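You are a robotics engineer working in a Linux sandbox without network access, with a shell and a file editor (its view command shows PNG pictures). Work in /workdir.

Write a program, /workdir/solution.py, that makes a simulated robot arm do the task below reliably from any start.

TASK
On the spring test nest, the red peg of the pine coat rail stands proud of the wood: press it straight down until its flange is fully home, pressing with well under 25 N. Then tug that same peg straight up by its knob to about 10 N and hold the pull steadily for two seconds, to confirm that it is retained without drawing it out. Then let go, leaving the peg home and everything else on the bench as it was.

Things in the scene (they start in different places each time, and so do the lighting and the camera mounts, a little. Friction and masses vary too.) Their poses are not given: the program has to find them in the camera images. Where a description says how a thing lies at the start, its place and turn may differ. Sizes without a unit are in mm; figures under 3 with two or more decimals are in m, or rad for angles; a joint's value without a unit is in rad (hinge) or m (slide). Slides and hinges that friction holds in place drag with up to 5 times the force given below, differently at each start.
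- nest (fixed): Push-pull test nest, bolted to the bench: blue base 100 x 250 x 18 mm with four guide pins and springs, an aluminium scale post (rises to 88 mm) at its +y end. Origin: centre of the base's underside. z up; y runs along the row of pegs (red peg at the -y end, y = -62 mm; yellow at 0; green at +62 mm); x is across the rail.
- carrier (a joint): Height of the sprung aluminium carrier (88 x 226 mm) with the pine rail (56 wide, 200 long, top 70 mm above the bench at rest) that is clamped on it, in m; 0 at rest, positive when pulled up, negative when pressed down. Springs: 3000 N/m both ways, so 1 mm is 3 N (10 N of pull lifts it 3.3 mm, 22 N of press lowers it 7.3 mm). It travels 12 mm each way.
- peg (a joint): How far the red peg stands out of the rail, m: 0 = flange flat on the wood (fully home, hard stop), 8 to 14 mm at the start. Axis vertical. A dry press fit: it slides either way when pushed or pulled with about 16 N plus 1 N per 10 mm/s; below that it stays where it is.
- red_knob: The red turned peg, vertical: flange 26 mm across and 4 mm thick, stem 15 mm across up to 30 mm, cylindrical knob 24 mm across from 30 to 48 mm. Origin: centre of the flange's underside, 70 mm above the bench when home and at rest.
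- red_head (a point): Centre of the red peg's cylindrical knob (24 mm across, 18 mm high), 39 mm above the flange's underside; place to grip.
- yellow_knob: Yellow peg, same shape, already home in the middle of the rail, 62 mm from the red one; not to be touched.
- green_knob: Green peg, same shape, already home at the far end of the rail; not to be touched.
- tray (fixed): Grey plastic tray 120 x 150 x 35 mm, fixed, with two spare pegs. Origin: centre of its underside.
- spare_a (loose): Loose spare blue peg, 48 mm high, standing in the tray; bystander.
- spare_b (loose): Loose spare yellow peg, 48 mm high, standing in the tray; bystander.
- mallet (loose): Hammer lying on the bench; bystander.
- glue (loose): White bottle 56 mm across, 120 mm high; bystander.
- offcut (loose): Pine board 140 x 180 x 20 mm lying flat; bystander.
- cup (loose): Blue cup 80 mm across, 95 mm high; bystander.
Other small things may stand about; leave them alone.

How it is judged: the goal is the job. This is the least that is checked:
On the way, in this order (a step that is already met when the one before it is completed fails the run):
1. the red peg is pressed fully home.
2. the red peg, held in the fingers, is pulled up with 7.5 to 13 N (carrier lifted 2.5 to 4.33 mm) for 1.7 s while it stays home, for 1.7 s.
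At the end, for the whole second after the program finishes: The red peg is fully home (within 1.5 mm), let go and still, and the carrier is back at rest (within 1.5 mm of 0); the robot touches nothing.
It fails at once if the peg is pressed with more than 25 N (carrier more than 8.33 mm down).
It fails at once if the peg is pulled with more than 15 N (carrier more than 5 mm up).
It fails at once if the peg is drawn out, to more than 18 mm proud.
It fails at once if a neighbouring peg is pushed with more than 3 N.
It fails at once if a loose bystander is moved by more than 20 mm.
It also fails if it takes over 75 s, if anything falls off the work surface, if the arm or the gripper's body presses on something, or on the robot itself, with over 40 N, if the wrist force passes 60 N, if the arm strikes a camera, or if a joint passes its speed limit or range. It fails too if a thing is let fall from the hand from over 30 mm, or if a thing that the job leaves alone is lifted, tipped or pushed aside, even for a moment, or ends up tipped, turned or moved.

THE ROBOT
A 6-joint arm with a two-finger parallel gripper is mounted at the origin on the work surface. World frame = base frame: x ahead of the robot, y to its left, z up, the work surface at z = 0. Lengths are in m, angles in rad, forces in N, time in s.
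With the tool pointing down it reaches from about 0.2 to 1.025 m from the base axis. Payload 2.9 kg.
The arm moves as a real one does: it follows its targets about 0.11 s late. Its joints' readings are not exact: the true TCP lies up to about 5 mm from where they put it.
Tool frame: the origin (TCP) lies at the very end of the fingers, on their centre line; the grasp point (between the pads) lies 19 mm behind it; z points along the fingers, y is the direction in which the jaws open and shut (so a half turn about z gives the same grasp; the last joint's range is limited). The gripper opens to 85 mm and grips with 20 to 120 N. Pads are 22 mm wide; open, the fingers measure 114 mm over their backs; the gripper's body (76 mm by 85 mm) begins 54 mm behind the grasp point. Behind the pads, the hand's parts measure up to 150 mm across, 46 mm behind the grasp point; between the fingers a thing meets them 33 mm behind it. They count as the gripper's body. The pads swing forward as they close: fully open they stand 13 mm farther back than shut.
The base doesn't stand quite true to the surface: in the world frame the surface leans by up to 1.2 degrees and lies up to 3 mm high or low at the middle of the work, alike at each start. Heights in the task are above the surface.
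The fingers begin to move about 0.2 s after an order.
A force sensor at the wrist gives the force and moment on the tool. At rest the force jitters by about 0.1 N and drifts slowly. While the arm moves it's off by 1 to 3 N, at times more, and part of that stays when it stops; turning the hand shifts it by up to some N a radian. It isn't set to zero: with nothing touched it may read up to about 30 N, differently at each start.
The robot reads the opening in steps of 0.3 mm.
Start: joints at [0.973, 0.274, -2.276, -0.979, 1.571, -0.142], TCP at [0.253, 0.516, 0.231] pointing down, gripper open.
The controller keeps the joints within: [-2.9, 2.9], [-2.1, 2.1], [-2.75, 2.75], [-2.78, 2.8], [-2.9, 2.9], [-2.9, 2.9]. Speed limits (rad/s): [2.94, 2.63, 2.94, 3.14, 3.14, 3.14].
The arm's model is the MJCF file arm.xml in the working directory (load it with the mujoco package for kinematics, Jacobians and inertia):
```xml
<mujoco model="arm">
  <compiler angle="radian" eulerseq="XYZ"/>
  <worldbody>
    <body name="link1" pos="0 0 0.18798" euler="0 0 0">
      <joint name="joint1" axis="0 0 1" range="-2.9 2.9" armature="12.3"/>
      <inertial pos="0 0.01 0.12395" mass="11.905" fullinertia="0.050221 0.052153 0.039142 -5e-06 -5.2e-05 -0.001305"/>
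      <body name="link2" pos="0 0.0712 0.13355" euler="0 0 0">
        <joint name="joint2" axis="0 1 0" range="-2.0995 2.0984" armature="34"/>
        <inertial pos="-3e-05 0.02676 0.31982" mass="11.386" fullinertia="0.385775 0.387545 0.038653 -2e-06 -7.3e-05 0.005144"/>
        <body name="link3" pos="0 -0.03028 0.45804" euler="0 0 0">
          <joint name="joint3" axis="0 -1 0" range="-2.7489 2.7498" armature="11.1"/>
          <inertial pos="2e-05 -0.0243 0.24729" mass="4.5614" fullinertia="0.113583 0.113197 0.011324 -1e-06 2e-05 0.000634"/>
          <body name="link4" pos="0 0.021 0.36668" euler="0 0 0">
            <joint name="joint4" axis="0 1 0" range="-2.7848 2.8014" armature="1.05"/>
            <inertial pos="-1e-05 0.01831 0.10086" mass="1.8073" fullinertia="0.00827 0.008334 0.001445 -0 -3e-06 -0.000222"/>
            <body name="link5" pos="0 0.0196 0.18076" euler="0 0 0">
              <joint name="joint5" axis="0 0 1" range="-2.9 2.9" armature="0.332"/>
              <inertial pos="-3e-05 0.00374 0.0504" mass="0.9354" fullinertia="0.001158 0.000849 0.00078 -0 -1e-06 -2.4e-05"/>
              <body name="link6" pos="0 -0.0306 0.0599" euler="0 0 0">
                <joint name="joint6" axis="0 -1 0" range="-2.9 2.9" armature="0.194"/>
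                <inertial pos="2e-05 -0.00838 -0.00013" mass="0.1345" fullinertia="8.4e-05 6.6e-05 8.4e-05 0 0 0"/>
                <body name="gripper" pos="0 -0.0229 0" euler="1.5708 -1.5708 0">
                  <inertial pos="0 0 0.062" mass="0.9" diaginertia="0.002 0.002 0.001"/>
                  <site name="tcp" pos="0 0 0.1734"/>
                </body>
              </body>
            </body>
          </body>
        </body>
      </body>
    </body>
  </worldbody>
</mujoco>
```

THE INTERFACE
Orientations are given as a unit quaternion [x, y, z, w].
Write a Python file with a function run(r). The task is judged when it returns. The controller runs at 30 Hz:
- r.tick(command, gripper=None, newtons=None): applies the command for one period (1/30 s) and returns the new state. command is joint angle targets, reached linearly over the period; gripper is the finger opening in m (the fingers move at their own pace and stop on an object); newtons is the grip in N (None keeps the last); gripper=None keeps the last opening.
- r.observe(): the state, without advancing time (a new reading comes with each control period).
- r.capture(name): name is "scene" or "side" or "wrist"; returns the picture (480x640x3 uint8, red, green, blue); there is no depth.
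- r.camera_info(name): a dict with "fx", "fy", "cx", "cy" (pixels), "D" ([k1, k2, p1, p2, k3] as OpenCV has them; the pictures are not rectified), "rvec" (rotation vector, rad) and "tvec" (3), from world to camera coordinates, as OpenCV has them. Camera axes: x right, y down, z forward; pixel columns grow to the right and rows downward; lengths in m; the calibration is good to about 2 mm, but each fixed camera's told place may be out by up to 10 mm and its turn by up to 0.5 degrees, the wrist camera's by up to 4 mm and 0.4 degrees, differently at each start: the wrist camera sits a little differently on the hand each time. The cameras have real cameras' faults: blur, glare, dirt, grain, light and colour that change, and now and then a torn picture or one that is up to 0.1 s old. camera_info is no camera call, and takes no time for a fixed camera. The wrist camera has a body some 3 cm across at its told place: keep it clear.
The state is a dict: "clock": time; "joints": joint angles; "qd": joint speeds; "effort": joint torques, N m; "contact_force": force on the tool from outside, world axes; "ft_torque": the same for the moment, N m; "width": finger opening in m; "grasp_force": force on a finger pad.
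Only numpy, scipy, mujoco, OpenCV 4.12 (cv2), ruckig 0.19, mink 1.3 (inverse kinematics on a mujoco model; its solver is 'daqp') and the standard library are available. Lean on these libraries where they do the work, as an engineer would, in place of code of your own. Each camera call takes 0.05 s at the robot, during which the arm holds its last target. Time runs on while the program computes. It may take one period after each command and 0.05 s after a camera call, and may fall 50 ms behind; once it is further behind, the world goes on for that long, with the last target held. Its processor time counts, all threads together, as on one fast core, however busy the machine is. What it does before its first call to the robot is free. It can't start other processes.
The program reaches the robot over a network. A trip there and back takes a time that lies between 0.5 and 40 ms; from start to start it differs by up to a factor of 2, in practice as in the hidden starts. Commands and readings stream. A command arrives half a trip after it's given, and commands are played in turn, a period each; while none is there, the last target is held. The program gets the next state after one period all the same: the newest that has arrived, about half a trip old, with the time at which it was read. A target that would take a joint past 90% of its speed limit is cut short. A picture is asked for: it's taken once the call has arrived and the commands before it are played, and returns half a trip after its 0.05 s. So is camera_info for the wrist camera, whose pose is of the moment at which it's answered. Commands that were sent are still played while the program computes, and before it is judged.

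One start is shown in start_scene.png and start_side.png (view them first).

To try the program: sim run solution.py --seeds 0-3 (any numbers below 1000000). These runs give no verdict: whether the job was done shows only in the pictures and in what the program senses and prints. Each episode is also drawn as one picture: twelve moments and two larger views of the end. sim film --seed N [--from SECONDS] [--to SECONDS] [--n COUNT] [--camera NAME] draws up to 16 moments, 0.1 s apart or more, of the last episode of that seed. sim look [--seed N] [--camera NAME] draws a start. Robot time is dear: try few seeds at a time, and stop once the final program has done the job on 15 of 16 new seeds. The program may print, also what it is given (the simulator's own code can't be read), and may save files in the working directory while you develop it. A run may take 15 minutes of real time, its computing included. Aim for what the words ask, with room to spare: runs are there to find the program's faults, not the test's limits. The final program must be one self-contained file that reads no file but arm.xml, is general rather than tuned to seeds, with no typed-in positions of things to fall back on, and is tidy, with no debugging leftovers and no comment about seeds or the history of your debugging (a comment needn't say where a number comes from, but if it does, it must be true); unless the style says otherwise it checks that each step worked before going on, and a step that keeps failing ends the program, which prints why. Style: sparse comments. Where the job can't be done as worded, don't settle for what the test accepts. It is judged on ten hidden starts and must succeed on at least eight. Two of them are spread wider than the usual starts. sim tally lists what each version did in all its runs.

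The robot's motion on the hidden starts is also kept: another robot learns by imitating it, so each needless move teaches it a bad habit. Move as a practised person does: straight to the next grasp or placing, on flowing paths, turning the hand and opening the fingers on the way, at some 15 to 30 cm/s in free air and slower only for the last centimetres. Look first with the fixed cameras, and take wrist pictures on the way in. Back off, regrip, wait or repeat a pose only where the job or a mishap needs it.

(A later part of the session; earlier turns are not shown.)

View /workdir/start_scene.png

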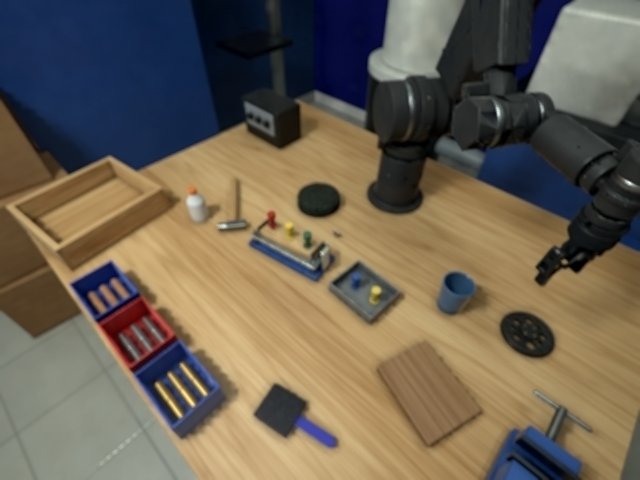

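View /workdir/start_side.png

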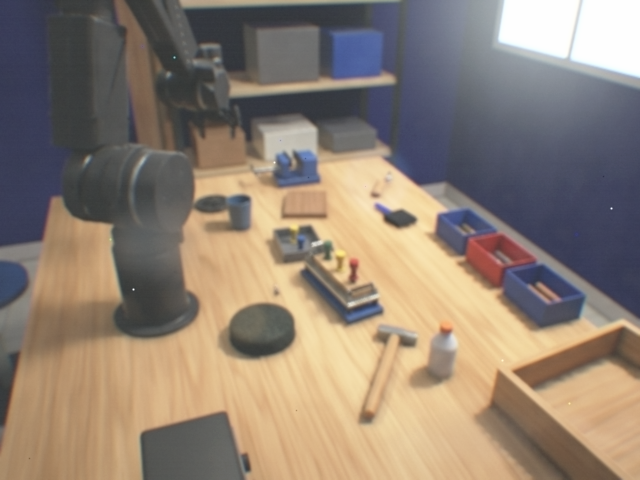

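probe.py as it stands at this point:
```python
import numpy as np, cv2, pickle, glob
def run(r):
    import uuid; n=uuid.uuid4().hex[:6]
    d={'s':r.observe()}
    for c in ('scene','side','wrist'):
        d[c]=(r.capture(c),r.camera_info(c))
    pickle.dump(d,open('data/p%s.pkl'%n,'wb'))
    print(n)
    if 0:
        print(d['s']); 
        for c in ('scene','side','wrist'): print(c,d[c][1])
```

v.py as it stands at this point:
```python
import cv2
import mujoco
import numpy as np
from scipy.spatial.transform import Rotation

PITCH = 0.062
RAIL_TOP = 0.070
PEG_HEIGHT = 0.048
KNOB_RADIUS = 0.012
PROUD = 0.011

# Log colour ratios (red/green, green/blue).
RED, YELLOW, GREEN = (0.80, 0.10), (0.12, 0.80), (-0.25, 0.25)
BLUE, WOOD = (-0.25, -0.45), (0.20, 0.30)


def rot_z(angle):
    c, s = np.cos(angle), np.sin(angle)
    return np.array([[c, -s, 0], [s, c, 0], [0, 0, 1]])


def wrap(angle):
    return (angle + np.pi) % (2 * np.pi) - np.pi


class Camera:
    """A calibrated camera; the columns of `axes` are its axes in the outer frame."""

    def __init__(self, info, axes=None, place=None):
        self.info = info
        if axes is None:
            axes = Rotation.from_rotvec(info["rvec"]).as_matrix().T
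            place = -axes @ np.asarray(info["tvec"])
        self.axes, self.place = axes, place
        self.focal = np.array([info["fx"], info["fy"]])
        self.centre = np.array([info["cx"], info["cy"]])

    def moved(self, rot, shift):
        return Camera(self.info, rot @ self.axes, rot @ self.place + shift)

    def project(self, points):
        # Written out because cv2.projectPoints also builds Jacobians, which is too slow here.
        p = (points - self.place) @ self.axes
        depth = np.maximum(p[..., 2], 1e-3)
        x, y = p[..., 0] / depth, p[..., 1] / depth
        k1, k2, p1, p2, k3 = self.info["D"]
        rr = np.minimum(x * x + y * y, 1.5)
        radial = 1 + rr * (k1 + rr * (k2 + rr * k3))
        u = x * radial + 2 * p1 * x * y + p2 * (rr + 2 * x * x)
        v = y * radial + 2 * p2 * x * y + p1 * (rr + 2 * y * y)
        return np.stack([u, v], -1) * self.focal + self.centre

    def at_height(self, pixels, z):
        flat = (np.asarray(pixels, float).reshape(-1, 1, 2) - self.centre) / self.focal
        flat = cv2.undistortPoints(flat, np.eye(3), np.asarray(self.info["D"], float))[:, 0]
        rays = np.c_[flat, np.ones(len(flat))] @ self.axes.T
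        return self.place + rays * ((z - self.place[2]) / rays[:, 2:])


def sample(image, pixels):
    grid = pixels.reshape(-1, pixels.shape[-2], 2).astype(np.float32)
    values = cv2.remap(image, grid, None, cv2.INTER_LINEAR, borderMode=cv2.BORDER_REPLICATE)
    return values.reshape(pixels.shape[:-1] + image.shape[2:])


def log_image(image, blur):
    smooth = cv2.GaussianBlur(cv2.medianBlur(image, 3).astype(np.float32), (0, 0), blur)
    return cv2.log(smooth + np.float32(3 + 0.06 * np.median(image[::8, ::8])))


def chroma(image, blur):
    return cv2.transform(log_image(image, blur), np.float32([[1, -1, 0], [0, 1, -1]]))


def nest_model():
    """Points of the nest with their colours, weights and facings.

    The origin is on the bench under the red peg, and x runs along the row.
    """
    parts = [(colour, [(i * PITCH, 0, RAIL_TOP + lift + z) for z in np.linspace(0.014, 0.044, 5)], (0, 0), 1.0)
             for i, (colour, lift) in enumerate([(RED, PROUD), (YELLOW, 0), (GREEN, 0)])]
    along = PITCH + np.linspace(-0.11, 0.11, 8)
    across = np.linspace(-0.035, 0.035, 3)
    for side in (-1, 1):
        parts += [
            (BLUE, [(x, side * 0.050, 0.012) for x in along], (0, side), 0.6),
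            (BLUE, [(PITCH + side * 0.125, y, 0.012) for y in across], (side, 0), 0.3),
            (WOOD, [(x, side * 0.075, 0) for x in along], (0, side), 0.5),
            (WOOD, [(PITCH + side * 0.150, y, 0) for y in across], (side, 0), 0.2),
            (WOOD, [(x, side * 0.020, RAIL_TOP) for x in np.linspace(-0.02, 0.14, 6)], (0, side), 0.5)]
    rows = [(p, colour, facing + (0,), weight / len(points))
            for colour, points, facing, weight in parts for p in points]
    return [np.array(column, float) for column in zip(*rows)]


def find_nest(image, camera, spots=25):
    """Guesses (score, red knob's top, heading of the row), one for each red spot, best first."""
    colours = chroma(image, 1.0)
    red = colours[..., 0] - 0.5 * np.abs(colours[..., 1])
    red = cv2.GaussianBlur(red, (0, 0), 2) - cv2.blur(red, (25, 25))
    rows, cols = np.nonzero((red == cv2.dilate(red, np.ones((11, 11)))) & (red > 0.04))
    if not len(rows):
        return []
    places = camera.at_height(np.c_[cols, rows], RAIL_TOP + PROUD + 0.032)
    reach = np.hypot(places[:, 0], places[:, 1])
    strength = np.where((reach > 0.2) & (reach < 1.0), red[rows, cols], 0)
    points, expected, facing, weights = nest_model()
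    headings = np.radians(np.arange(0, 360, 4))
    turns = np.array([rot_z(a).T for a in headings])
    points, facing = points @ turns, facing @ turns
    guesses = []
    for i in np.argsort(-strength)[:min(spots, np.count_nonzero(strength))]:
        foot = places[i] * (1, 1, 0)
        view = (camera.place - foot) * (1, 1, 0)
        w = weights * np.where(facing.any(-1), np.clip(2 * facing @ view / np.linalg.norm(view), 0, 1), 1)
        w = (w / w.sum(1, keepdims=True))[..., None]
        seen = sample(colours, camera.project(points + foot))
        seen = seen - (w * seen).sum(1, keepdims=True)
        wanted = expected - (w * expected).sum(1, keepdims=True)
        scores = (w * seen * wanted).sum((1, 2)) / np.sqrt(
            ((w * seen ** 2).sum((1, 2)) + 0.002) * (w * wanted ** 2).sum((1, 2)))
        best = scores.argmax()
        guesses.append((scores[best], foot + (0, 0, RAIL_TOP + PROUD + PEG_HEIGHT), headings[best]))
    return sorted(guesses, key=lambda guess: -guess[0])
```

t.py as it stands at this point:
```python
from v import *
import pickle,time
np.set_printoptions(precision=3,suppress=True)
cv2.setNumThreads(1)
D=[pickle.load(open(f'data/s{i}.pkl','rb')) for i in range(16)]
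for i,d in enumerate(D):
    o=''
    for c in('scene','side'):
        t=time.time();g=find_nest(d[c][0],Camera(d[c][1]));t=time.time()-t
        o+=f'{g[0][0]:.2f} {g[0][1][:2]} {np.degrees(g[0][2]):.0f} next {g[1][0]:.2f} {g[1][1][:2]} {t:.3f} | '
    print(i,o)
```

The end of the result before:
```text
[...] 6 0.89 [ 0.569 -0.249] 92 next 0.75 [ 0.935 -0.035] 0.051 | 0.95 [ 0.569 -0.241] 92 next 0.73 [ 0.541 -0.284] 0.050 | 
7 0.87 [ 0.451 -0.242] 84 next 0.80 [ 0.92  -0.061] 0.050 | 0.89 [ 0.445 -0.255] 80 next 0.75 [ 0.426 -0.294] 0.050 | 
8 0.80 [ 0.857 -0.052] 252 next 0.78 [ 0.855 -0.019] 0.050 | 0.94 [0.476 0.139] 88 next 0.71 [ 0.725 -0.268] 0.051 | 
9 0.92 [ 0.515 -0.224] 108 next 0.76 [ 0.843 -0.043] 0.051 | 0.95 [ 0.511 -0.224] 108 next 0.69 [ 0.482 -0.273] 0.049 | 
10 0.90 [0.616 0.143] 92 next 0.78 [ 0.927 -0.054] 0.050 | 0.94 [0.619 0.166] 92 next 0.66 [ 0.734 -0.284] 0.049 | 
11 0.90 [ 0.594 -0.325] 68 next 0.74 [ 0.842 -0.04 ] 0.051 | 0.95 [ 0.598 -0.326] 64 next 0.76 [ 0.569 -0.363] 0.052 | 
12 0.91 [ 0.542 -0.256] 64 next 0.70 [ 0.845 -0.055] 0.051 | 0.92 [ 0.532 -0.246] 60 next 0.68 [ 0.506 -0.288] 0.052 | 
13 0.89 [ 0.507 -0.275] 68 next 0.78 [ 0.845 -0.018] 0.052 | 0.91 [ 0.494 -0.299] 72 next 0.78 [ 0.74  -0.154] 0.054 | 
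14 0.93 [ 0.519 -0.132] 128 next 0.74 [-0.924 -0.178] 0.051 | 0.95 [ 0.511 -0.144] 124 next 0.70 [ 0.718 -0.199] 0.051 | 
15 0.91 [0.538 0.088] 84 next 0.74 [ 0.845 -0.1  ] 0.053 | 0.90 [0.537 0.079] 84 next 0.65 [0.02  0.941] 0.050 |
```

```bash
cd /workdir; python - <<'E'
s=open('v.py').read()
s=s.replace('''        best = scores.argmax()
        guesses.append((scores[best], foot''','''        best = scores.argmax()
        # A peg is a lone spot: red all round it means something larger.
        radius = 0.04 * camera.focal[0] / np.linalg.norm(camera.place - places[i])
        around = np.percentile(sample(red, (cols[i], rows[i]) + radius * circle(24)), 90)
        score = scores[best] - 0.3 * np.clip(around / strength[i], 0, 1)
        guesses.append((score, foot''')
s=s.replace('''class Camera''','''def circle(count):
    angles = np.linspace(0, 2 * np.pi, count, endpoint=False)
    return np.c_[np.cos(angles), np.sin(angles)]


class Camera''')
open('v.py','w').write(s)
E
python t.py
cat > t2.py <<'E'
from v import *
import pickle
D=[pickle.load(open(f'data/s{i}.pkl','rb')) for i in range(16)]
np.set_printoptions(precision=4,suppress=True)
for i,c in((3,'side'),(8,'scene')):
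    for g in find_nest(D[i][c][0],Camera(D[i][c][1]))[:6]: print(i,g)
m=mujoco.MjModel.from_xml_path('arm.xml');d=mujoco.MjData(m);d.qpos[:]=D[0]['s']['joints'];mujoco.mj_kinematics(m,d)
R=d.site_xmat[0].reshape(3,3);p=d.site_xpos[0]
cam=Camera(D[0]['wrist'][1]).moved(R.T,-R.T@p)
for y in(-.0427,.0427):
  for x,z in((.011,-.013),(-.011,-.013),(-.011,-.0505),(.011,-.0505)): print(x,y,z,cam.project(np.array([x,y,z])))
E
python t2.py
```

```text
0 0.91 [0.441 0.133] 88 next 0.56 [-0.398  0.41 ] 0.044 | 0.85 [0.45  0.144] 88 next 0.61 [0.428 0.082] 0.040 | 
1 0.92 [ 0.565 -0.323] 112 next 0.58 [ 0.93 -0.05] 0.041 | 0.88 [ 0.551 -0.349] 112 next 0.68 [ 0.523 -0.39 ] 0.041 | 
2 0.80 [0.609 0.066] 80 next 0.63 [0.04  0.503] 0.038 | 0.87 [0.605 0.058] 76 next 0.62 [ 0.745 -0.283] 0.039 | 
3 0.90 [ 0.487 -0.15 ] 112 next 0.65 [0.806 0.3  ] 0.040 | 0.69 [ 0.746 -0.288] 228 next 0.66 [ 0.742 -0.152] 0.041 | 
4 0.90 [0.464 0.072] 64 next 0.69 [0.033 0.486] 0.039 | 0.83 [0.468 0.084] 60 next 0.79 [ 0.809 -0.557] 0.038 | 
5 0.93 [ 0.581 -0.297] 68 next 0.65 [ 0.151 -0.416] 0.039 | 0.87 [ 0.575 -0.289] 68 next 0.71 [ 0.544 -0.331] 0.039 | 
6 0.89 [ 0.569 -0.249] 92 next 0.60 [ 0.855 -0.092] 0.038 | 0.95 [ 0.569 -0.241] 92 next 0.70 [ 0.541 -0.284] 0.038 | 
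7 0.87 [ 0.451 -0.242] 84 next 0.59 [ 0.92  -0.061] 0.038 | 0.89 [ 0.445 -0.255] 80 next 0.71 [ 0.426 -0.294] 0.038 | 
8 0.74 [0.508 0.169] 100 next 0.61 [ 0.855 -0.019] 0.039 | 0.94 [0.476 0.139] 88 next 0.60 [ 0.729 -0.316] 0.038 | 
9 0.91 [ 0.515 -0.224] 108 next 0.64 [ 0.846 -0.096] 0.039 | 0.92 [ 0.511 -0.224] 108 next 0.64 [ 0.482 -0.273] 0.040 | 
10 0.90 [0.616 0.143] 92 next 0.58 [ 0.852 -0.103] 0.041 | 0.91 [0.619 0.166] 92 next 0.57 [ 0.734 -0.284] 0.037 | 
11 0.90 [ 0.594 -0.325] 68 next 0.55 [ 0.92  -0.115] 0.040 | 0.92 [ 0.598 -0.326] 64 next 0.71 [ 0.569 -0.363] 0.039 | 
12 0.91 [ 0.542 -0.256] 64 next 0.53 [ 0.926 -0.116] 0.039 | 0.91 [ 0.532 -0.246] 60 next 0.67 [ 0.506 -0.288] 0.042 | 
13 0.89 [ 0.507 -0.275] 68 next 0.70 [0.023 0.559] 0.042 | 0.90 [ 0.494 -0.299] 72 next 0.67 [ 0.474 -0.332] 0.038 | 
14 0.93 [ 0.519 -0.132] 128 next 0.62 [-0.924 -0.178] 0.039 | 0.94 [ 0.511 -0.144] 124 next 0.59 [ 0.721 -0.308] 0.037 | 
15 0.91 [0.538 0.088] 84 next 0.62 [ 0.845 -0.1  ] 0.038 | 0.89 [0.537 0.079] 84 next 0.59 [0.02  0.941] 0.039 | 
3 (np.float64(0.6900827517811245), array([ 0.7463, -0.2883,  0.129 ]), np.float64(3.9793506945470716))
3 (np.float64(0.6638352195456635), array([ 0.7421, -0.1515,  0.129 ]), np.float64(4.049163864626845))
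3 (np.float64(0.6513271791317135), array([0.2092, 0.8572, 0.129 ]), np.float64(4.886921905584122))
3 (np.float64(0.6285645244955452), array([0.1502, 0.8695, 0.129 ]), np.float64(1.7453292519943295))
3 (np.float64(0.5954967185622301), array([ 0.8007, -0.1591,  0.129 ]), np.float64(3.7000980142279785))
3 (np.float64(0.5817422853890715), array([0.8308, 0.4408, 0.129 ]), np.float64(4.1887902047863905))
8 (np.float64(0.7371211832613387), array([0.5085, 0.1686, 0.129 ]), np.float64(1.7453292519943295))
8 (np.float64(0.6094534520039712), array([ 0.8552, -0.0186,  0.129 ]), np.float64(4.39822971502571))
8 (np.float64(0.5884714750977955), array([ 0.8601, -0.1045,  0.129 ]), np.float64(4.39822971502571))
8 (np.float64(0.5812417058516112), array([ 0.8566, -0.052 ,  0.129 ]), np.float64(4.39822971502571))
8 (np.float64(0.580802116721155), array([0.8596, 0.0038, 0.129 ]), np.float64(4.468042885105484))
8 (np.float64(0.5713712691794927), array([ 0.9332, -0.0979,  0.129 ]), np.float64(1.3264502315156905))
0.011 -0.0427 -0.013 [143.6002 305.7094]
-0.011 -0.0427 -0.013 [151.9352 355.7886]
-0.011 -0.0427 -0.0505 [101.4302 430.2256]
0.011 -0.0427 -0.0505 [ 87.3105 368.8359]
0.011 0.0427 -0.013 [372.4164 305.8406]
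-0.011 0.0427 -0.013 [370.0636 356.2025]
-0.011 0.0427 -0.0505 [384.9397 430.8503]
0.011 0.0427 -0.0505 [389.061  369.4809]
```

```bash
cd /workdir; python - <<'E'
s=open('v.py').read()
a=s.index('        foot = places[i] * (1, 1, 0)'); b=s.index('    return sorted(guesses')
s=s[:a]+'''        # The spot may lie anywhere along the peg.
        feet = (1, 1, 0) * np.vstack([camera.at_height((cols[i], rows[i]), RAIL_TOP + PROUD + z)
                                      for z in (0.012, 0.026, 0.040)])
        view = (camera.place - places[i]) * (1, 1, 0)
        w = weights * np.where(facing.any(-1), np.clip(2 * facing @ view / np.linalg.norm(view), 0, 1), 1)
        scores = likeness(sample(colours, camera.project(points + feet[:, None, None])), expected, w)
        foot, heading = np.unravel_index(scores.argmax(), scores.shape)
        # A peg is a lone spot: red all round it means something larger.
        radius = 0.04 * camera.focal[0] / np.linalg.norm(camera.place - places[i])
        around = np.percentile(sample(red, (cols[i], rows[i]) + radius * circle(24)), 90)
        score = scores.max() - 0.3 * np.clip(around / strength[i], 0, 1)
        guesses.append((score, feet[foot] + (0, 0, RAIL_TOP + PROUD + PEG_HEIGHT), headings[heading]))
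'''+s[b:]
s=s.replace('def find_nest','''def likeness(seen, expected, weights):
    """Weighted correlation of colours, which a colour cast or haze leaves unchanged."""
    w = (weights / weights.sum(-1, keepdims=True))[..., None]
    seen, expected = (c - (w * c).sum(-2, keepdims=True) for c in (seen, expected))
    dot = lambda a, b: (w * a * b).sum((-2, -1))
    return dot(seen, expected) / np.sqrt((dot(seen, seen) + 0.002) * dot(expected, expected))


def find_nest''').replace('spots=25','spots=20')
s+='''

def pad_outline(width):
    """Pairs of points just outside and just inside the edges of the open pads, in the tool frame."""
    front, back, half = -0.013, -0.0505, 0.011
    edge, inward = [], []
    for y in (-width / 2, width / 2):
        edge += [(x, y, front) for x in np.linspace(-0.007, 0.007, 8)]
        inward += [(0, 0, -1) if y < 0 else (0, 1, 0)] * 8
        edge += [(-half, y, z) for z in np.linspace(front - 0.005, back + 0.015, 8)]
        inward += [(0, np.sign(y), 0)] * 8
        edge += [(half, y + np.sign(y) * d, front) for d in np.linspace(0.001, 0.005, 4)]
        inward += [(-1, 0, 0)] * 4
    edge, inward = np.array(edge), np.array(inward, float)
    inward[:8] = (0, -1, 0)
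    return np.array([edge - 0.0006 * inward, edge + 0.0006 * inward])


def lattice(*axes):
    return np.stack(np.meshgrid(*axes, indexing="ij"), -1).reshape(-1, len(axes))


def calibrate_mount(image, camera, width):
    grey = log_image(image, 0.8).mean(2)
    outline = pad_outline(width)
    shift = np.zeros(3)
    for span, count in ((0.007, 15), (0.001, 9)):
        shifts = shift + lattice(*[np.linspace(-span, span, count)] * 3)
        outside, inside = sample(grey, camera.project(outline[:, None] - shifts[:, None]))
        scores = np.tanh(1.5 * (outside - inside)).mean(1)
        shift = shifts[scores.argmax()]
    return shift, scores.max()
'''
open('v.py','w').write(s)
E
python t.py
cat > t2.py <<'E'
from v import *
import pickle,time
D=[pickle.load(open(f'data/s{i}.pkl','rb')) for i in range(16)]
np.set_printoptions(precision=2,suppress=True)
m=mujoco.MjModel.from_xml_path('arm.xml');d=mujoco.MjData(m);d.qpos[:]=D[0]['s']['joints'];mujoco.mj_kinematics(m,d)
R=d.site_xmat[0].reshape(3,3);p=d.site_xpos[0]
cam=Camera(D[0]['wrist'][1]).moved(R.T,-R.T@p)
ims=[]
for d in D:
    t=time.time();s,sc=calibrate_mount(d['wrist'][0],cam,.0855);print(s*1e3,round(sc,2),round(time.time()-t,3))
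    im=cv2.resize(d['wrist'][0],None,fx=2,fy=2)
    for u in cam.project(pad_outline(.0855).mean(0)-s): cv2.circle(im,tuple(int(round(x)) for x in u*2+.5),1,(0,255,0),-1)
    ims.append(np.hstack([im[590:860,160:360],im[590:860,680:880]]))
cv2.imwrite('pics/m.png',np.vstack([np.hstack(ims[i:i+4]) for i in range(0,16,4)])[...,::-1])
E
python t2.py
```

View /workdir/pics/m.png

```text
0 0.93 [0.437 0.131] 88 next 0.62 [-0.41   0.409] 0.095 | 0.86 [0.445 0.129] 88 next 0.80 [0.44  0.119] 0.089 | 
1 0.91 [ 0.562 -0.33 ] 112 next 0.62 [ 0.854 -0.002] 0.091 | 0.89 [ 0.545 -0.358] 112 next 0.85 [ 0.538 -0.369] 0.088 | 
2 0.83 [0.6   0.054] 80 next 0.64 [0.    0.564] 0.090 | 0.85 [0.61  0.068] 80 next 0.66 [ 0.766 -0.259] 0.089 | 
3 0.91 [ 0.483 -0.156] 108 next 0.65 [0.805 0.299] 0.088 | 0.68 [ 0.749 -0.143] 232 next 0.67 [ 0.737 -0.298] 0.087 | 
4 0.89 [0.46  0.069] 60 next 0.67 [0.025 0.486] 0.086 | 0.84 [0.471 0.094] 60 next 0.78 [ 0.804 -0.561] 0.087 | 
5 0.94 [ 0.578 -0.303] 68 next 0.70 [ 0.931 -0.065] 0.086 | 0.86 [ 0.58  -0.282] 68 next 0.82 [ 0.56  -0.308] 0.089 | 
6 0.91 [ 0.566 -0.255] 92 next 0.60 [ 0.856 -0.006] 0.087 | 0.94 [ 0.563 -0.252] 88 next 0.86 [ 0.557 -0.26 ] 0.088 | 
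7 0.95 [ 0.438 -0.263] 84 next 0.62 [ 0.84  -0.003] 0.092 | 0.90 [ 0.44  -0.265] 80 next 0.85 [ 0.438 -0.27 ] 0.087 | 
8 0.77 [0.496 0.16 ] 96 next 0.67 [ 0.857 -0.01 ] 0.086 | 0.92 [0.48 0.15] 88 next 0.65 [ 0.748 -0.293] 0.085 | 
9 0.92 [ 0.512 -0.23 ] 108 next 0.66 [ 0.847 -0.089] 0.086 | 0.92 [ 0.505 -0.234] 104 next 0.83 [ 0.495 -0.249] 0.086 | 
10 0.93 [0.607 0.134] 88 next 0.62 [ 0.853 -0.096] 0.087 | 0.92 [0.612 0.152] 88 next 0.63 [ 0.754 -0.261] 0.088 | 
11 0.92 [ 0.592 -0.332] 68 next 0.60 [ 0.844 -0.009] 0.088 | 0.90 [ 0.603 -0.319] 64 next 0.84 [ 0.584 -0.341] 0.088 | 
12 0.90 [ 0.538 -0.263] 64 next 0.57 [ 0.932 -0.063] 0.087 | 0.88 [ 0.536 -0.239] 60 next 0.83 [ 0.52  -0.264] 0.088 | 
13 0.92 [ 0.503 -0.282] 68 next 0.75 [0.015 0.56 ] 0.080 | 0.89 [ 0.498 -0.292] 72 next 0.86 [ 0.488 -0.31 ] 0.061 | 
14 0.65 [0.849 0.003] 252 next 0.62 [ 0.854 -0.097] 0.081 | 0.95 [ 0.505 -0.155] 124 next 0.65 [ 0.742 -0.284] 0.086 | 
15 0.93 [0.535 0.085] 80 next 0.61 [ 0.844 -0.105] 0.086 | 0.89 [0.531 0.065] 84 next 0.83 [0.525 0.056] 0.087 | 
[ 1.75 -2.    3.  ] 0.65 0.049
[1.25 2.   2.25] 0.72 0.046
[ 2.5  -1.25  0.75] 0.69 0.044
[-0.5  -1.    3.25] 0.7 0.044
[-1.   -0.75 -1.5 ] 0.6 0.062
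[-3.25 -1.5  -0.25] 0.65 0.051
[-0.25 -2.    4.5 ] 0.57 0.043
[0.   0.25 2.25] 0.69 0.042
[0.5  0.75 2.  ] 0.73 0.04
[-0.25 -2.25  2.25] 0.63 0.04
[2.   1.75 0.25] 0.78 0.04
[ 2.75 -1.75  0.25] 0.7 0.04
[-2.  -0.5  4. ] 0.72 0.046
[-0.25 -2.5   3.25] 0.73 0.051
[ 1.25 -1.75  2.25] 0.68 0.052
[-1.25  2.75  4.25] 0.71 0.05
```

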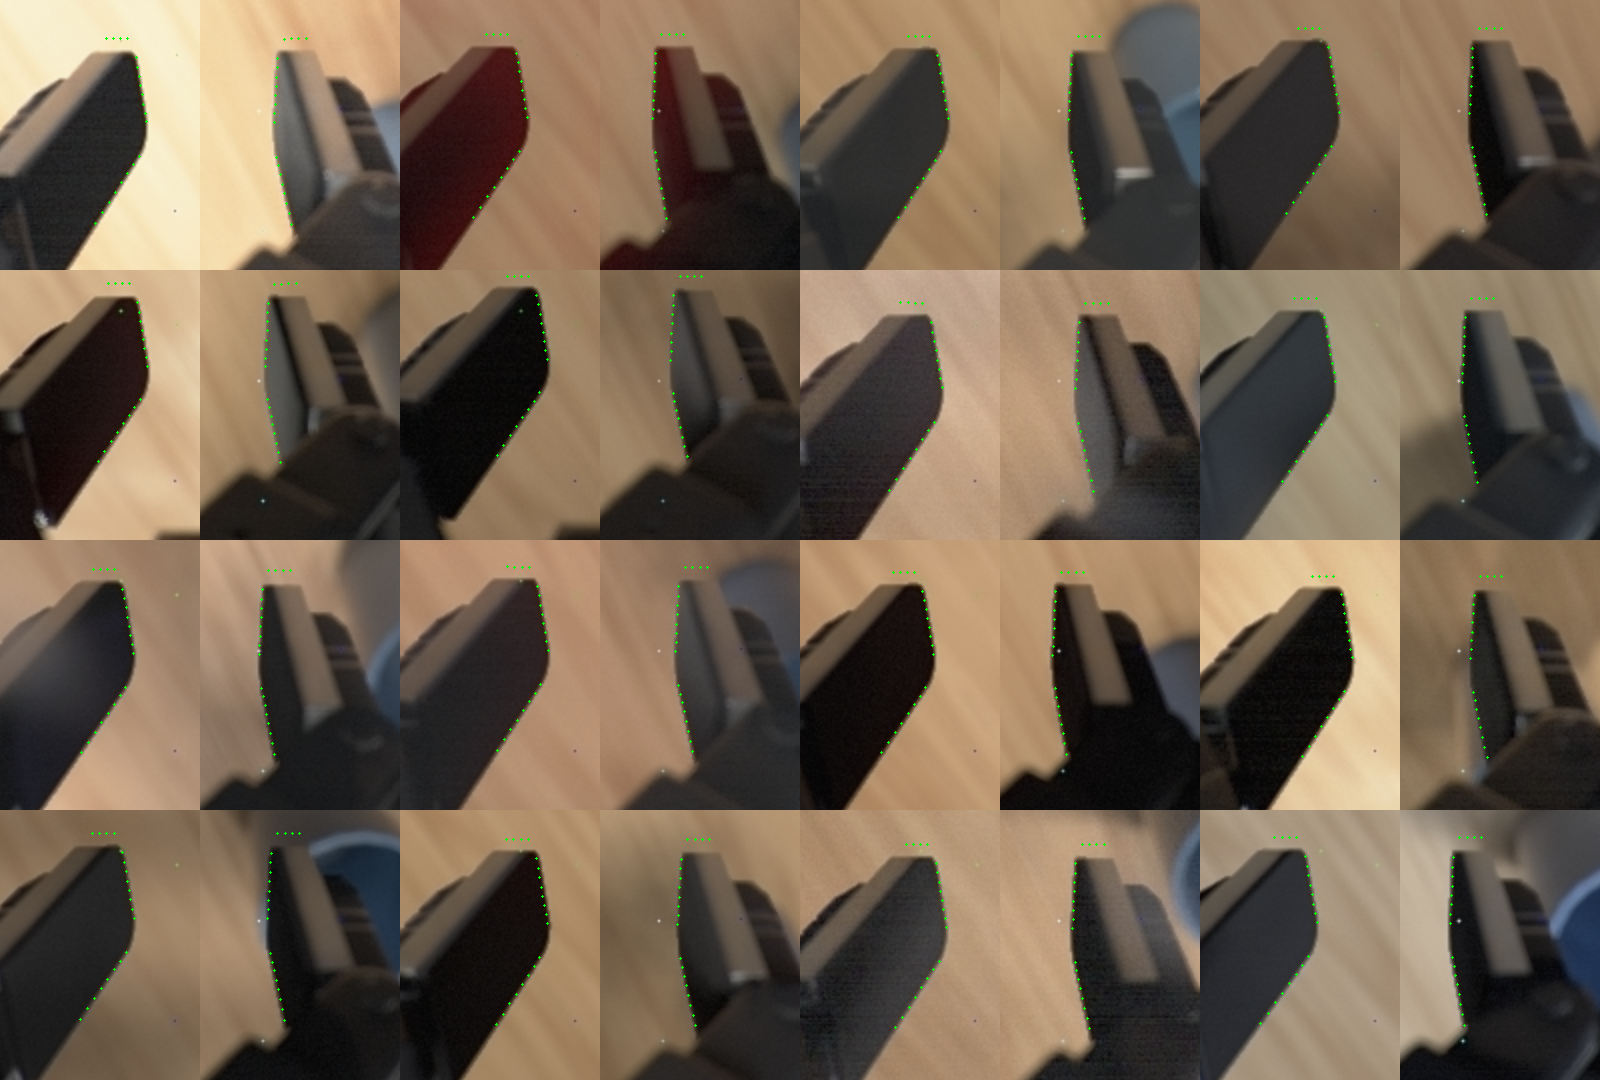

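```bash
cd /workdir; python - <<'E'
s=open('v.py').read()
a=s.index('    strength = np.where'); b=s.index('    points, expected')
s=s[:a]+'''    # A peg is a lone spot: red all round it means something larger.
    radius = 0.04 * camera.focal[0] / np.linalg.norm(camera.place - places, axis=1)
    rings = np.c_[cols, rows][:, None] + radius[:, None, None] * circle(24)
    crowding = np.clip(np.percentile(sample(red, rings), 90, axis=1) / red[rows, cols], 0, 1)
    strength = red[rows, cols] * (1 - crowding) * (reach > 0.2) * (reach < 1.0)
'''+s[b:]
a=s.index('        # A peg is a lone spot: red all round it means something larger.\n        radius'); b=s.index('        guesses.append')
s=s[:a]+'        score = scores.max() - 0.3 * crowding[i]\n'+s[b:]
s=s.replace('3 + 0.06 *','3 + 0.15 *').replace('spots=20','spots=30')
a=s.index('def pad_outline'); b=s.index('def lattice')
s=s[:a]+'''def pad_outline(width):
    """Points just outside and just inside the open pads' visible edges, in the tool frame."""
    tip, edges = -0.0145, []
    for side in (-1, 1):
        y = side * width / 2
        edges += [((x, y, tip), (0, side, 0)) for x in np.linspace(-0.007, 0.007, 8)]
        edges += [((-0.011, y, tip - d), (0, side, 0)) for d in np.linspace(0.005, 0.022, 8)]
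        edges += [((0.009, y + side * d, tip), (-1, 0, 0)) for d in np.linspace(0.001, 0.005, 4)]
    points, inward = np.array(edges).transpose(1, 0, 2)
    return np.array([points - 0.0006 * inward, points + 0.0006 * inward])


'''+s[b:]
open('v.py','w').write(s)
E
python t.py; python t2.py
cat > mo.py <<'E'

DT = 1 / 30
DOWN = np.diag([1.0, -1.0, -1.0])

class Arm:
    """Streams tool-down poses (x, y, z, heading) to the robot and keeps its newest state."""

    def __init__(self):
        self.model = mujoco.MjModel.from_xml_path("arm.xml")
        self.data = mujoco.MjData(self.model)
        self.config = mink.Configuration(self.model)
        self.task = mink.FrameTask("tcp", "site", position_cost=1.0, orientation_cost=0.5)
        self.limits = [mink.ConfigurationLimit(self.model)]

    def connect(self, r):
        self.r, self.state = r, r.observe()
        self.config.update(np.array(self.state["joints"]))
        rot, place = self.tool()
        self.pose = np.r_[place, np.arctan2(rot[1, 0], rot[0, 0])]

    def tool(self, joints=None):
        self.data.qpos[:] = self.state["joints"] if joints is None else joints
        mujoco.mj_kinematics(self.model, self.data)
        return self.data.site_xmat[0].reshape(3, 3).copy(), self.data.site_xpos[0].copy()

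    def step(self, pose, gripper=None, newtons=None):
        self.pose = np.array(pose)
        rot = mink.SO3.from_matrix(rot_z(pose[3]) @ DOWN)
        self.task.set_target(mink.SE3.from_rotation_and_translation(rot, self.pose[:3]))
        for _ in range(2):
            speed = mink.solve_ik(self.config, [self.task], DT, "daqp", damping=1e-8, limits=self.limits)
            self.config.integrate_inplace(speed, DT)
        self.state = self.r.tick(self.config.q, gripper, newtons)
        LOG.append((self.state,self.pose,self.tool()[1]))
E
cat > pr.py <<'E'
LOG=[]
def run(r):
    import pickle,uuid
    cv2.setNumThreads(1)
    arm=Arm();arm.connect(r)
    D={c:(r.capture(c),r.camera_info(c)) for c in('scene','side','wrist')};D['s']=r.observe()
    g=[find_nest(D[c][0],Camera(D[c][1]))[0] for c in('scene','side')]
    _,top,h=max(g,key=lambda x:x[0]);print(g)
    D['coarse']=(top,h);D['shots']=[]
    o=ruckig.Ruckig(4,DT);i=ruckig.InputParameter(4);out=ruckig.OutputParameter(4)
    i.current_position=arm.pose;i.max_velocity=[.3,.3,.15,1.2];i.max_acceleration=[.8,.8,.6,3];i.max_jerk=[4,4,4,15]
    for dz,v in((.075,-.08),(.025,-.06),(.015,0)):
        i.target_position=[top[0],top[1],top[2]+dz,h];i.target_velocity=[0,0,v,0]
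        while 1:
            res=o.update(i,out);out.pass_to_input(i);arm.step(out.new_position,0.06)
            if res!=ruckig.Result.Working:break
        if v==0:
            for _ in range(10):arm.step(arm.pose)
        s0=arm.state;im=r.capture('wrist');D['shots'].append((im,s0,r.observe()))
    D['log']=LOG;n=uuid.uuid4().hex[:6];print('id',n);pickle.dump(D,open(f'data/a{n}.pkl','wb'))
E
(echo "import mink, ruckig"; cat v.py mo.py pr.py) > probe.py; sim run probe.py --seeds 0-5 | tee o.txt
cat > ren.py <<'E'
import re,os,sys
for s,n in re.findall(r'seed (\d+):(?:(?!\nseed ).)*?id (\w{6})',open('o.txt').read(),re.S): os.rename(f'data/a{n}.pkl',f'data/{sys.argv[1]}{s}.pkl')
E
python ren.py w
```

```text
0 0.94 [0.433 0.13 ] 88 next 0.58 [-0.407  0.407] 0.094 | 0.86 [0.445 0.129] 88 next 0.80 [0.44  0.119] 0.085 | 
1 0.91 [ 0.562 -0.33 ] 112 next 0.62 [ 0.854 -0.002] 0.088 | 0.89 [ 0.545 -0.358] 112 next 0.85 [ 0.538 -0.369] 0.083 | 
2 0.83 [0.6   0.054] 84 next 0.65 [0.12  0.509] 0.086 | 0.86 [0.601 0.05 ] 80 next 0.65 [ 0.766 -0.259] 0.080 | 
3 0.91 [ 0.483 -0.156] 108 next 0.66 [ 0.852 -0.003] 0.092 | 0.80 [ 0.47  -0.178] 104 next 0.76 [ 0.472 -0.177] 0.084 | 
4 0.90 [0.46  0.069] 60 next 0.65 [0.004 0.552] 0.087 | 0.85 [0.471 0.094] 60 next 0.78 [ 0.802 -0.561] 0.084 | 
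5 0.95 [ 0.578 -0.297] 68 next 0.66 [ 0.166 -0.489] 0.083 | 0.86 [ 0.58  -0.282] 68 next 0.82 [ 0.56  -0.308] 0.099 | 
6 0.91 [ 0.566 -0.255] 92 next 0.63 [0.002 0.568] 0.084 | 0.94 [ 0.563 -0.252] 88 next 0.87 [ 0.557 -0.26 ] 0.081 | 
7 0.95 [ 0.438 -0.263] 84 next 0.61 [ 0.84  -0.003] 0.082 | 0.90 [ 0.44  -0.265] 80 next 0.85 [ 0.438 -0.27 ] 0.084 | 
8 0.77 [0.496 0.16 ] 96 next 0.67 [ 0.857 -0.01 ] 0.084 | 0.92 [0.48 0.15] 88 next 0.65 [ 0.748 -0.293] 0.081 | 
9 0.92 [ 0.512 -0.23 ] 108 next 0.66 [-0.028  0.573] 0.084 | 0.92 [ 0.505 -0.234] 104 next 0.83 [ 0.495 -0.249] 0.082 | 
10 0.93 [0.611 0.138] 88 next 0.64 [0.023 0.569] 0.081 | 0.92 [0.612 0.152] 88 next 0.90 [0.607 0.146] 0.080 | 
11 0.94 [ 0.592 -0.332] 68 next 0.61 [ 0.844 -0.009] 0.081 | 0.91 [ 0.603 -0.319] 64 next 0.83 [ 0.584 -0.341] 0.081 | 
12 0.90 [ 0.538 -0.263] 64 next 0.58 [ 0.932 -0.063] 0.083 | 0.88 [ 0.536 -0.239] 60 next 0.83 [ 0.52  -0.264] 0.080 | 
13 0.94 [ 0.5   -0.285] 68 next 0.73 [0.015 0.56 ] 0.087 | 0.90 [ 0.498 -0.292] 72 next 0.86 [ 0.488 -0.31 ] 0.087 | 
14 0.94 [ 0.515 -0.137] 124 next 0.67 [-0.171 -0.128] 0.084 | 0.95 [ 0.505 -0.155] 124 next 0.91 [ 0.5   -0.162] 0.081 | 
15 0.93 [0.535 0.085] 80 next 0.59 [ 0.845 -0.103] 0.078 | 0.89 [0.531 0.065] 84 next 0.83 [0.525 0.056] 0.081 | 
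[ 2.25 -2.    1.75] 0.72 0.06
[1.75 2.   0.75] 0.82 0.049
[ 3.   -1.25 -0.5 ] 0.74 0.048
[-0.25 -1.    2.  ] 0.78 0.048
[-0.5  -0.75 -2.75] 0.71 0.047
[-2.75 -1.5  -1.75] 0.72 0.046
[ 0.25 -2.    3.  ] 0.66 0.047
[0.25 0.25 1.  ] 0.75 0.047
[1.   0.75 0.75] 0.79 0.046
[ 0.25 -2.25  1.  ] 0.69 0.046
[ 2.5   1.75 -1.25] 0.9 0.048
[ 3.25 -1.75 -1.  ] 0.78 0.046
[-1.5  -0.5   2.75] 0.75 0.047
[ 0.25 -2.5   1.75] 0.8 0.048
[ 1.75 -1.75  1.25] 0.76 0.047
[-1.    2.75  3.  ] 0.79 0.048
seed 0: ran (4.92 s, 0.12 s of it while the program computed)
  peaks (forces smoothed over 0.04 s; joint_speed as a share of its limit): {'wrist_N': 1.05, 'joint_speed': 0.32}
  printed:
    [(np.float64(0.9394742400862481), array([0.43250439, 0.13020508, 0.129     ]), np.float64(1.53588974175501)), (np.float64(0.8621197658179897), array([0.44462201, 0.12867701, 0.129     ]), np.float64(1.53588974175501))]
    id 0445f9
seed 1: ran (6.37 s, 0.11 s of it while the program computed)
  peaks (forces smoothed over 0.04 s; joint_speed as a share of its limit): {'wrist_N': 1.31, 'joint_speed': 0.33}
  printed:
    [(np.float64(0.9062289601117655), array([ 0.56169155, -0.33042309,  0.129     ]), np.float64(1.9547687622336491)), (np.float64(0.8857703231863941), array([ 0.54514011, -0.35822509,  0.129     ]), np.float64(1.9547687622336491))]
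    id 173a7c
seed 2: ran (5.13 s, 0.12 s of it while the program computed)
  peaks (forces smoothed over 0.04 s; joint_speed as a share of its limit): {'wrist_N': 1.36, 'joint_speed': 0.27}
  printed:
    [(np.float64(0.830176101619657), array([0.59969055, 0.0544899 , 0.129     ]), np.float64(1.4660765716752369)), (np.float64(0.8624521431782535), array([0.60119698, 0.05017124, 0.129     ]), np.float64(1.3962634015954636))]
    id dbf52d
seed 3: ran (5.82 s, 0.12 s of it while the program computed)
  peaks (forces smoothed over 0.04 s; joint_speed as a share of its limit): {'wrist_N': 1.22, 'joint_speed': 0.34}
  printed:
    [(np.float64(0.9134554865773802), array([ 0.48337728, -0.15579889,  0.129     ]), np.float64(1.8849555921538759)), (np.float64(0.8029954892662649), array([ 0.47031742, -0.17808059,  0.129     ]), np.float64(1.8151424220741028))]
    id 3b329c
seed 4: ran (5.16 s, 0.18 s of it while the program computed)
  peaks (forces smoothed over 0.04 s; joint_speed as a share of its limit): {'wrist_N': 1.14, 'joint_speed': 0.25}
  printed:
    [(np.float64(0.8959565080465883), array([0.46011435, 0.06863832, 0.129     ]), np.float64(1.0471975511965976)), (np.float64(0.8457766020203382), array([0.47122309, 0.09424911, 0.129     ]), np.float64(1.0471975511965976))]
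    id 93efac
seed 5: ran (6.37 s, 0.12 s of it while the program computed)
  peaks (forces smoothed over 0.04 s; joint_speed as a share of its limit): {'wrist_N': 1.31, 'joint_speed': 0.26}
  printed:
    [(np.float64(0.9500794544967631), array([ 0.57799334, -0.29748869,  0.129     ]), np.float64(1.1868238913561442)), (np.float64(0.8598695766150991), array([ 0.58024844, -0.28224885,  0.129     ]), np.float64(1.1868238913561442))]
    id 1c0222
seed 0 drawn, picture: /workdir/pics/film_30_0.png
seed 1 drawn, picture: /workdir/pics/film_30_1.png
seed 2 drawn, picture: /workdir/pics/film_30_2.png
seed 3 drawn, picture: /workdir/pics/film_30_3.png
seed 4 drawn, picture: /workdir/pics/film_30_4.png
seed 5 drawn, picture: /workdir/pics/film_30_5.png
6 run
```

```bash
cd /workdir; cat > t3.py <<'E'
import pickle,cv2,numpy as np
D=[pickle.load(open(f'data/w{i}.pkl','rb')) for i in range(6)]
cv2.imwrite('pics/m.png',np.vstack([np.hstack([d['shots'][k][0][0:400,130:450] for d in D]) for k in (0,1,2)])[...,::-1])
for d in D: print([(round(a['clock'],3),round(b['clock'],3)) for _,a,b in d['shots']])
np.set_printoptions(precision=4,suppress=True,linewidth=150)
for s,p,q in D[0]['log'][-60:]: print(round(s['clock'],3),p[:3],q,s['contact_force'].round(1),s['width'])
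E
python t3.py
```

View /workdir/pics/m.png

```text
[(2.242, 2.317), (2.817, 2.9), (3.533, 3.608)]
[(3.725, 3.792), (4.292, 4.358), (4.992, 5.067)]
[(2.475, 2.542), (3.042, 3.108), (3.742, 3.817)]
[(3.167, 3.242), (3.742, 3.808), (4.442, 4.508)]
[(2.483, 2.567), (3.067, 3.142), (3.775, 3.85)]
[(3.675, 3.758), (4.258, 4.342), (4.975, 5.058)]
1.408 [0.3549 0.2922 0.2213] [0.3386 0.3343 0.2214] [ 1.2  6.3 -8.9] 0.060135
1.442 [0.3588 0.2822 0.221 ] [0.3426 0.3243 0.2211] [ 1.9  3.2 -8.2] 0.060135
1.475 [0.3628 0.2722 0.2207] [0.3466 0.3143 0.2208] [ 2.   5.3 -7.2] 0.060135
1.508 [0.3667 0.2622 0.2204] [0.3505 0.3043 0.2205] [ 2.8  5.5 -8.6] 0.060135
1.542 [0.3707 0.2522 0.22  ] [0.3545 0.2943 0.2202] [ 1.   6.5 -7.9] 0.060135
1.575 [0.3746 0.2422 0.2197] [0.3585 0.2843 0.2199] [ 0.8  5.4 -8.2] 0.060135
1.608 [0.3786 0.2322 0.2194] [0.3624 0.2743 0.2196] [ 1.6  7.1 -6.6] 0.060135
1.642 [0.3825 0.2222 0.2191] [0.3664 0.2643 0.2193] [ 2.2  5.2 -5.3] 0.060135
1.675 [0.3865 0.2122 0.2187] [0.3704 0.2543 0.2191] [ 1.4  4.  -8. ] 0.060135
1.708 [0.3904 0.2023 0.2184] [0.3744 0.2443 0.2187] [ 2.6  5.5 -8.3] 0.060135
1.742 [0.3944 0.1926 0.2181] [0.3784 0.2343 0.2185] [ 1.8  5.4 -7.6] 0.060135
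1.775 [0.3983 0.1832 0.2178] [0.3823 0.2243 0.2182] [ 0.8  6.4 -8.7] 0.060135
1.808 [0.4023 0.1744 0.2175] [0.3863 0.2143 0.2179] [ 0.8  5.8 -9.1] 0.060135
1.842 [0.4062 0.1662 0.2171] [0.3903 0.2044 0.2176] [ 2.1  4.7 -8.2] 0.060135
1.875 [0.4101 0.1588 0.2168] [0.3942 0.1948 0.2173] [ 2.1  4.2 -7.6] 0.060135
1.908 [0.4141 0.1523 0.2165] [0.3981 0.1854 0.2171] [ 2.1  3.9 -7.7] 0.060135
1.942 [0.418  0.1466 0.2162] [0.4021 0.1765 0.2172] [ 3.3  4.  -8.7] 0.060135
1.975 [0.4216 0.1419 0.2158] [0.406  0.1683 0.2176] [ 1.7  3.1 -7.8] 0.060135
2.008 [0.4249 0.138  0.2155] [0.4095 0.1606 0.2179] [ 2.7  3.4 -7.3] 0.060135
2.042 [0.4276 0.1351 0.215 ] [0.4123 0.1537 0.2176] [ 2.7  4.3 -7.9] 0.060135
2.075 [0.4297 0.133  0.2141] [0.4149 0.1477 0.2171] [ 1.1  3.8 -8.2] 0.060135
2.108 [0.4311 0.1316 0.2128] [0.4177 0.1427 0.2166] [ 1.1  4.2 -7.6] 0.060135
2.142 [0.4319 0.1308 0.211 ] [0.4206 0.1387 0.2162] [ 0.3  4.9 -7.7] 0.060135
2.175 [0.4324 0.1304 0.2087] [0.4237 0.1356 0.2158] [ 0.4  4.1 -7.8] 0.060135
2.208 [0.4325 0.1302 0.2062] [0.4264 0.1334 0.2153] [ 0.3  3.9 -7.5] 0.060135
2.242 [0.4325 0.1302 0.2035] [0.4287 0.1319 0.2146] [ 1.9  3.7 -7.3] 0.060135
2.35 [0.4325 0.1302 0.2008] [0.4338 0.1308 0.2097] [ 1.7  4.7 -7.9] 0.060135
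2.383 [0.4325 0.1302 0.198 ] [0.4342 0.1308 0.2076] [ 1.   4.2 -8.6] 0.060135
2.417 [0.4325 0.1302 0.1949] [0.4343 0.1309 0.2056] [ 1.4  4.9 -8.5] 0.060135
2.45 [0.4325 0.1302 0.1913] [0.4347 0.1309 0.2043] [ 1.1  5.2 -8.2] 0.060135
2.483 [0.4325 0.1302 0.1873] [0.4353 0.131  0.2032] [ 1.   4.6 -7.6] 0.060135
2.517 [0.4325 0.1302 0.1831] [0.4357 0.131  0.2016] [ 0.8  4.4 -7.4] 0.060135
2.55 [0.4325 0.1302 0.1787] [0.4359 0.131  0.1993] [ 1.1  4.7 -7.1] 0.060135
2.583 [0.4325 0.1302 0.1744] [0.436  0.131  0.1962] [ 0.9  4.6 -7. ] 0.060135
2.617 [0.4325 0.1302 0.1702] [0.4358 0.131  0.1925] [ 1.1  4.5 -7.5] 0.060135
2.65 [0.4325 0.1302 0.1664] [0.4357 0.131  0.1882] [ 1.6  4.6 -7.2] 0.060135
2.683 [0.4325 0.1302 0.163 ] [0.4355 0.131  0.1836] [ 1.1  4.9 -8.4] 0.060135
2.717 [0.4325 0.1302 0.1602] [0.4351 0.131  0.1787] [ 1.8  6.2 -9. ] 0.060135
2.75 [0.4325 0.1302 0.1578] [0.4347 0.1309 0.1739] [ 2.   5.8 -9.2] 0.060135
2.783 [0.4325 0.1302 0.1556] [0.4342 0.1308 0.1691] [ 2.5  4.9 -9.6] 0.060135
2.817 [0.4325 0.1302 0.1536] [0.4337 0.1308 0.1648] [ 1.4  5.1 -8.5] 0.060135
2.933 [0.4325 0.1302 0.1516] [0.4326 0.1307 0.1544] [ 1.4  5.2 -8.2] 0.060135
2.967 [0.4325 0.1302 0.1496] [0.4323 0.1306 0.1527] [ 1.4  5.  -8.2] 0.060135
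3.0 [0.4325 0.1302 0.1477] [0.4322 0.1306 0.1519] [ 0.7  4.2 -8.7] 0.060135
3.033 [0.4325 0.1302 0.1461] [0.4329 0.1307 0.1521] [ 1.3  4.3 -7.4] 0.060135
3.067 [0.4325 0.1302 0.145 ] [0.4338 0.1308 0.1525] [ 1.3  5.1 -7.3] 0.060135
3.1 [0.4325 0.1302 0.1444] [0.4346 0.1309 0.1524] [ 1.8  5.3 -6.8] 0.060135
3.133 [0.4325 0.1302 0.1441] [0.4348 0.1309 0.1514] [ 1.2  4.7 -7.2] 0.060135
3.167 [0.4325 0.1302 0.144 ] [0.4344 0.1308 0.1496] [ 0.9  4.6 -8. ] 0.060135
3.2 [0.4325 0.1302 0.144 ] [0.4337 0.1308 0.1475] [ 1.   4.2 -8. ] 0.060135
3.233 [0.4325 0.1302 0.144 ] [0.4329 0.1307 0.1455] [ 1.6  4.3 -8.6] 0.060135
3.267 [0.4325 0.1302 0.144 ] [0.4322 0.1306 0.144 ] [ 1.3  4.7 -8. ] 0.060135
3.3 [0.4325 0.1302 0.144 ] [0.4318 0.1306 0.1431] [ 1.1  4.5 -8.6] 0.060135
3.333 [0.4325 0.1302 0.144 ] [0.4317 0.1305 0.1428] [ 1.1  4.7 -8.4] 0.060135
3.367 [0.4325 0.1302 0.144 ] [0.4319 0.1306 0.1429] [ 1.1  4.5 -7.8] 0.060135
3.4 [0.4325 0.1302 0.144 ] [0.4319 0.1306 0.143 ] [ 1.1  4.7 -7.7] 0.060135
3.433 [0.4325 0.1302 0.144 ] [0.432  0.1306 0.143 ] [ 1.1  4.7 -7.8] 0.060135
3.467 [0.4325 0.1302 0.144 ] [0.432  0.1306 0.143 ] [ 1.   4.8 -7.9] 0.060135
3.5 [0.4325 0.1302 0.144 ] [0.4319 0.1306 0.143 ] [ 1.1  5.  -7.9] 0.060135
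3.533 [0.4325 0.1302 0.144 ] [0.432  0.1305 0.143 ] [ 1.3  4.9 -8.1] 0.060135
```

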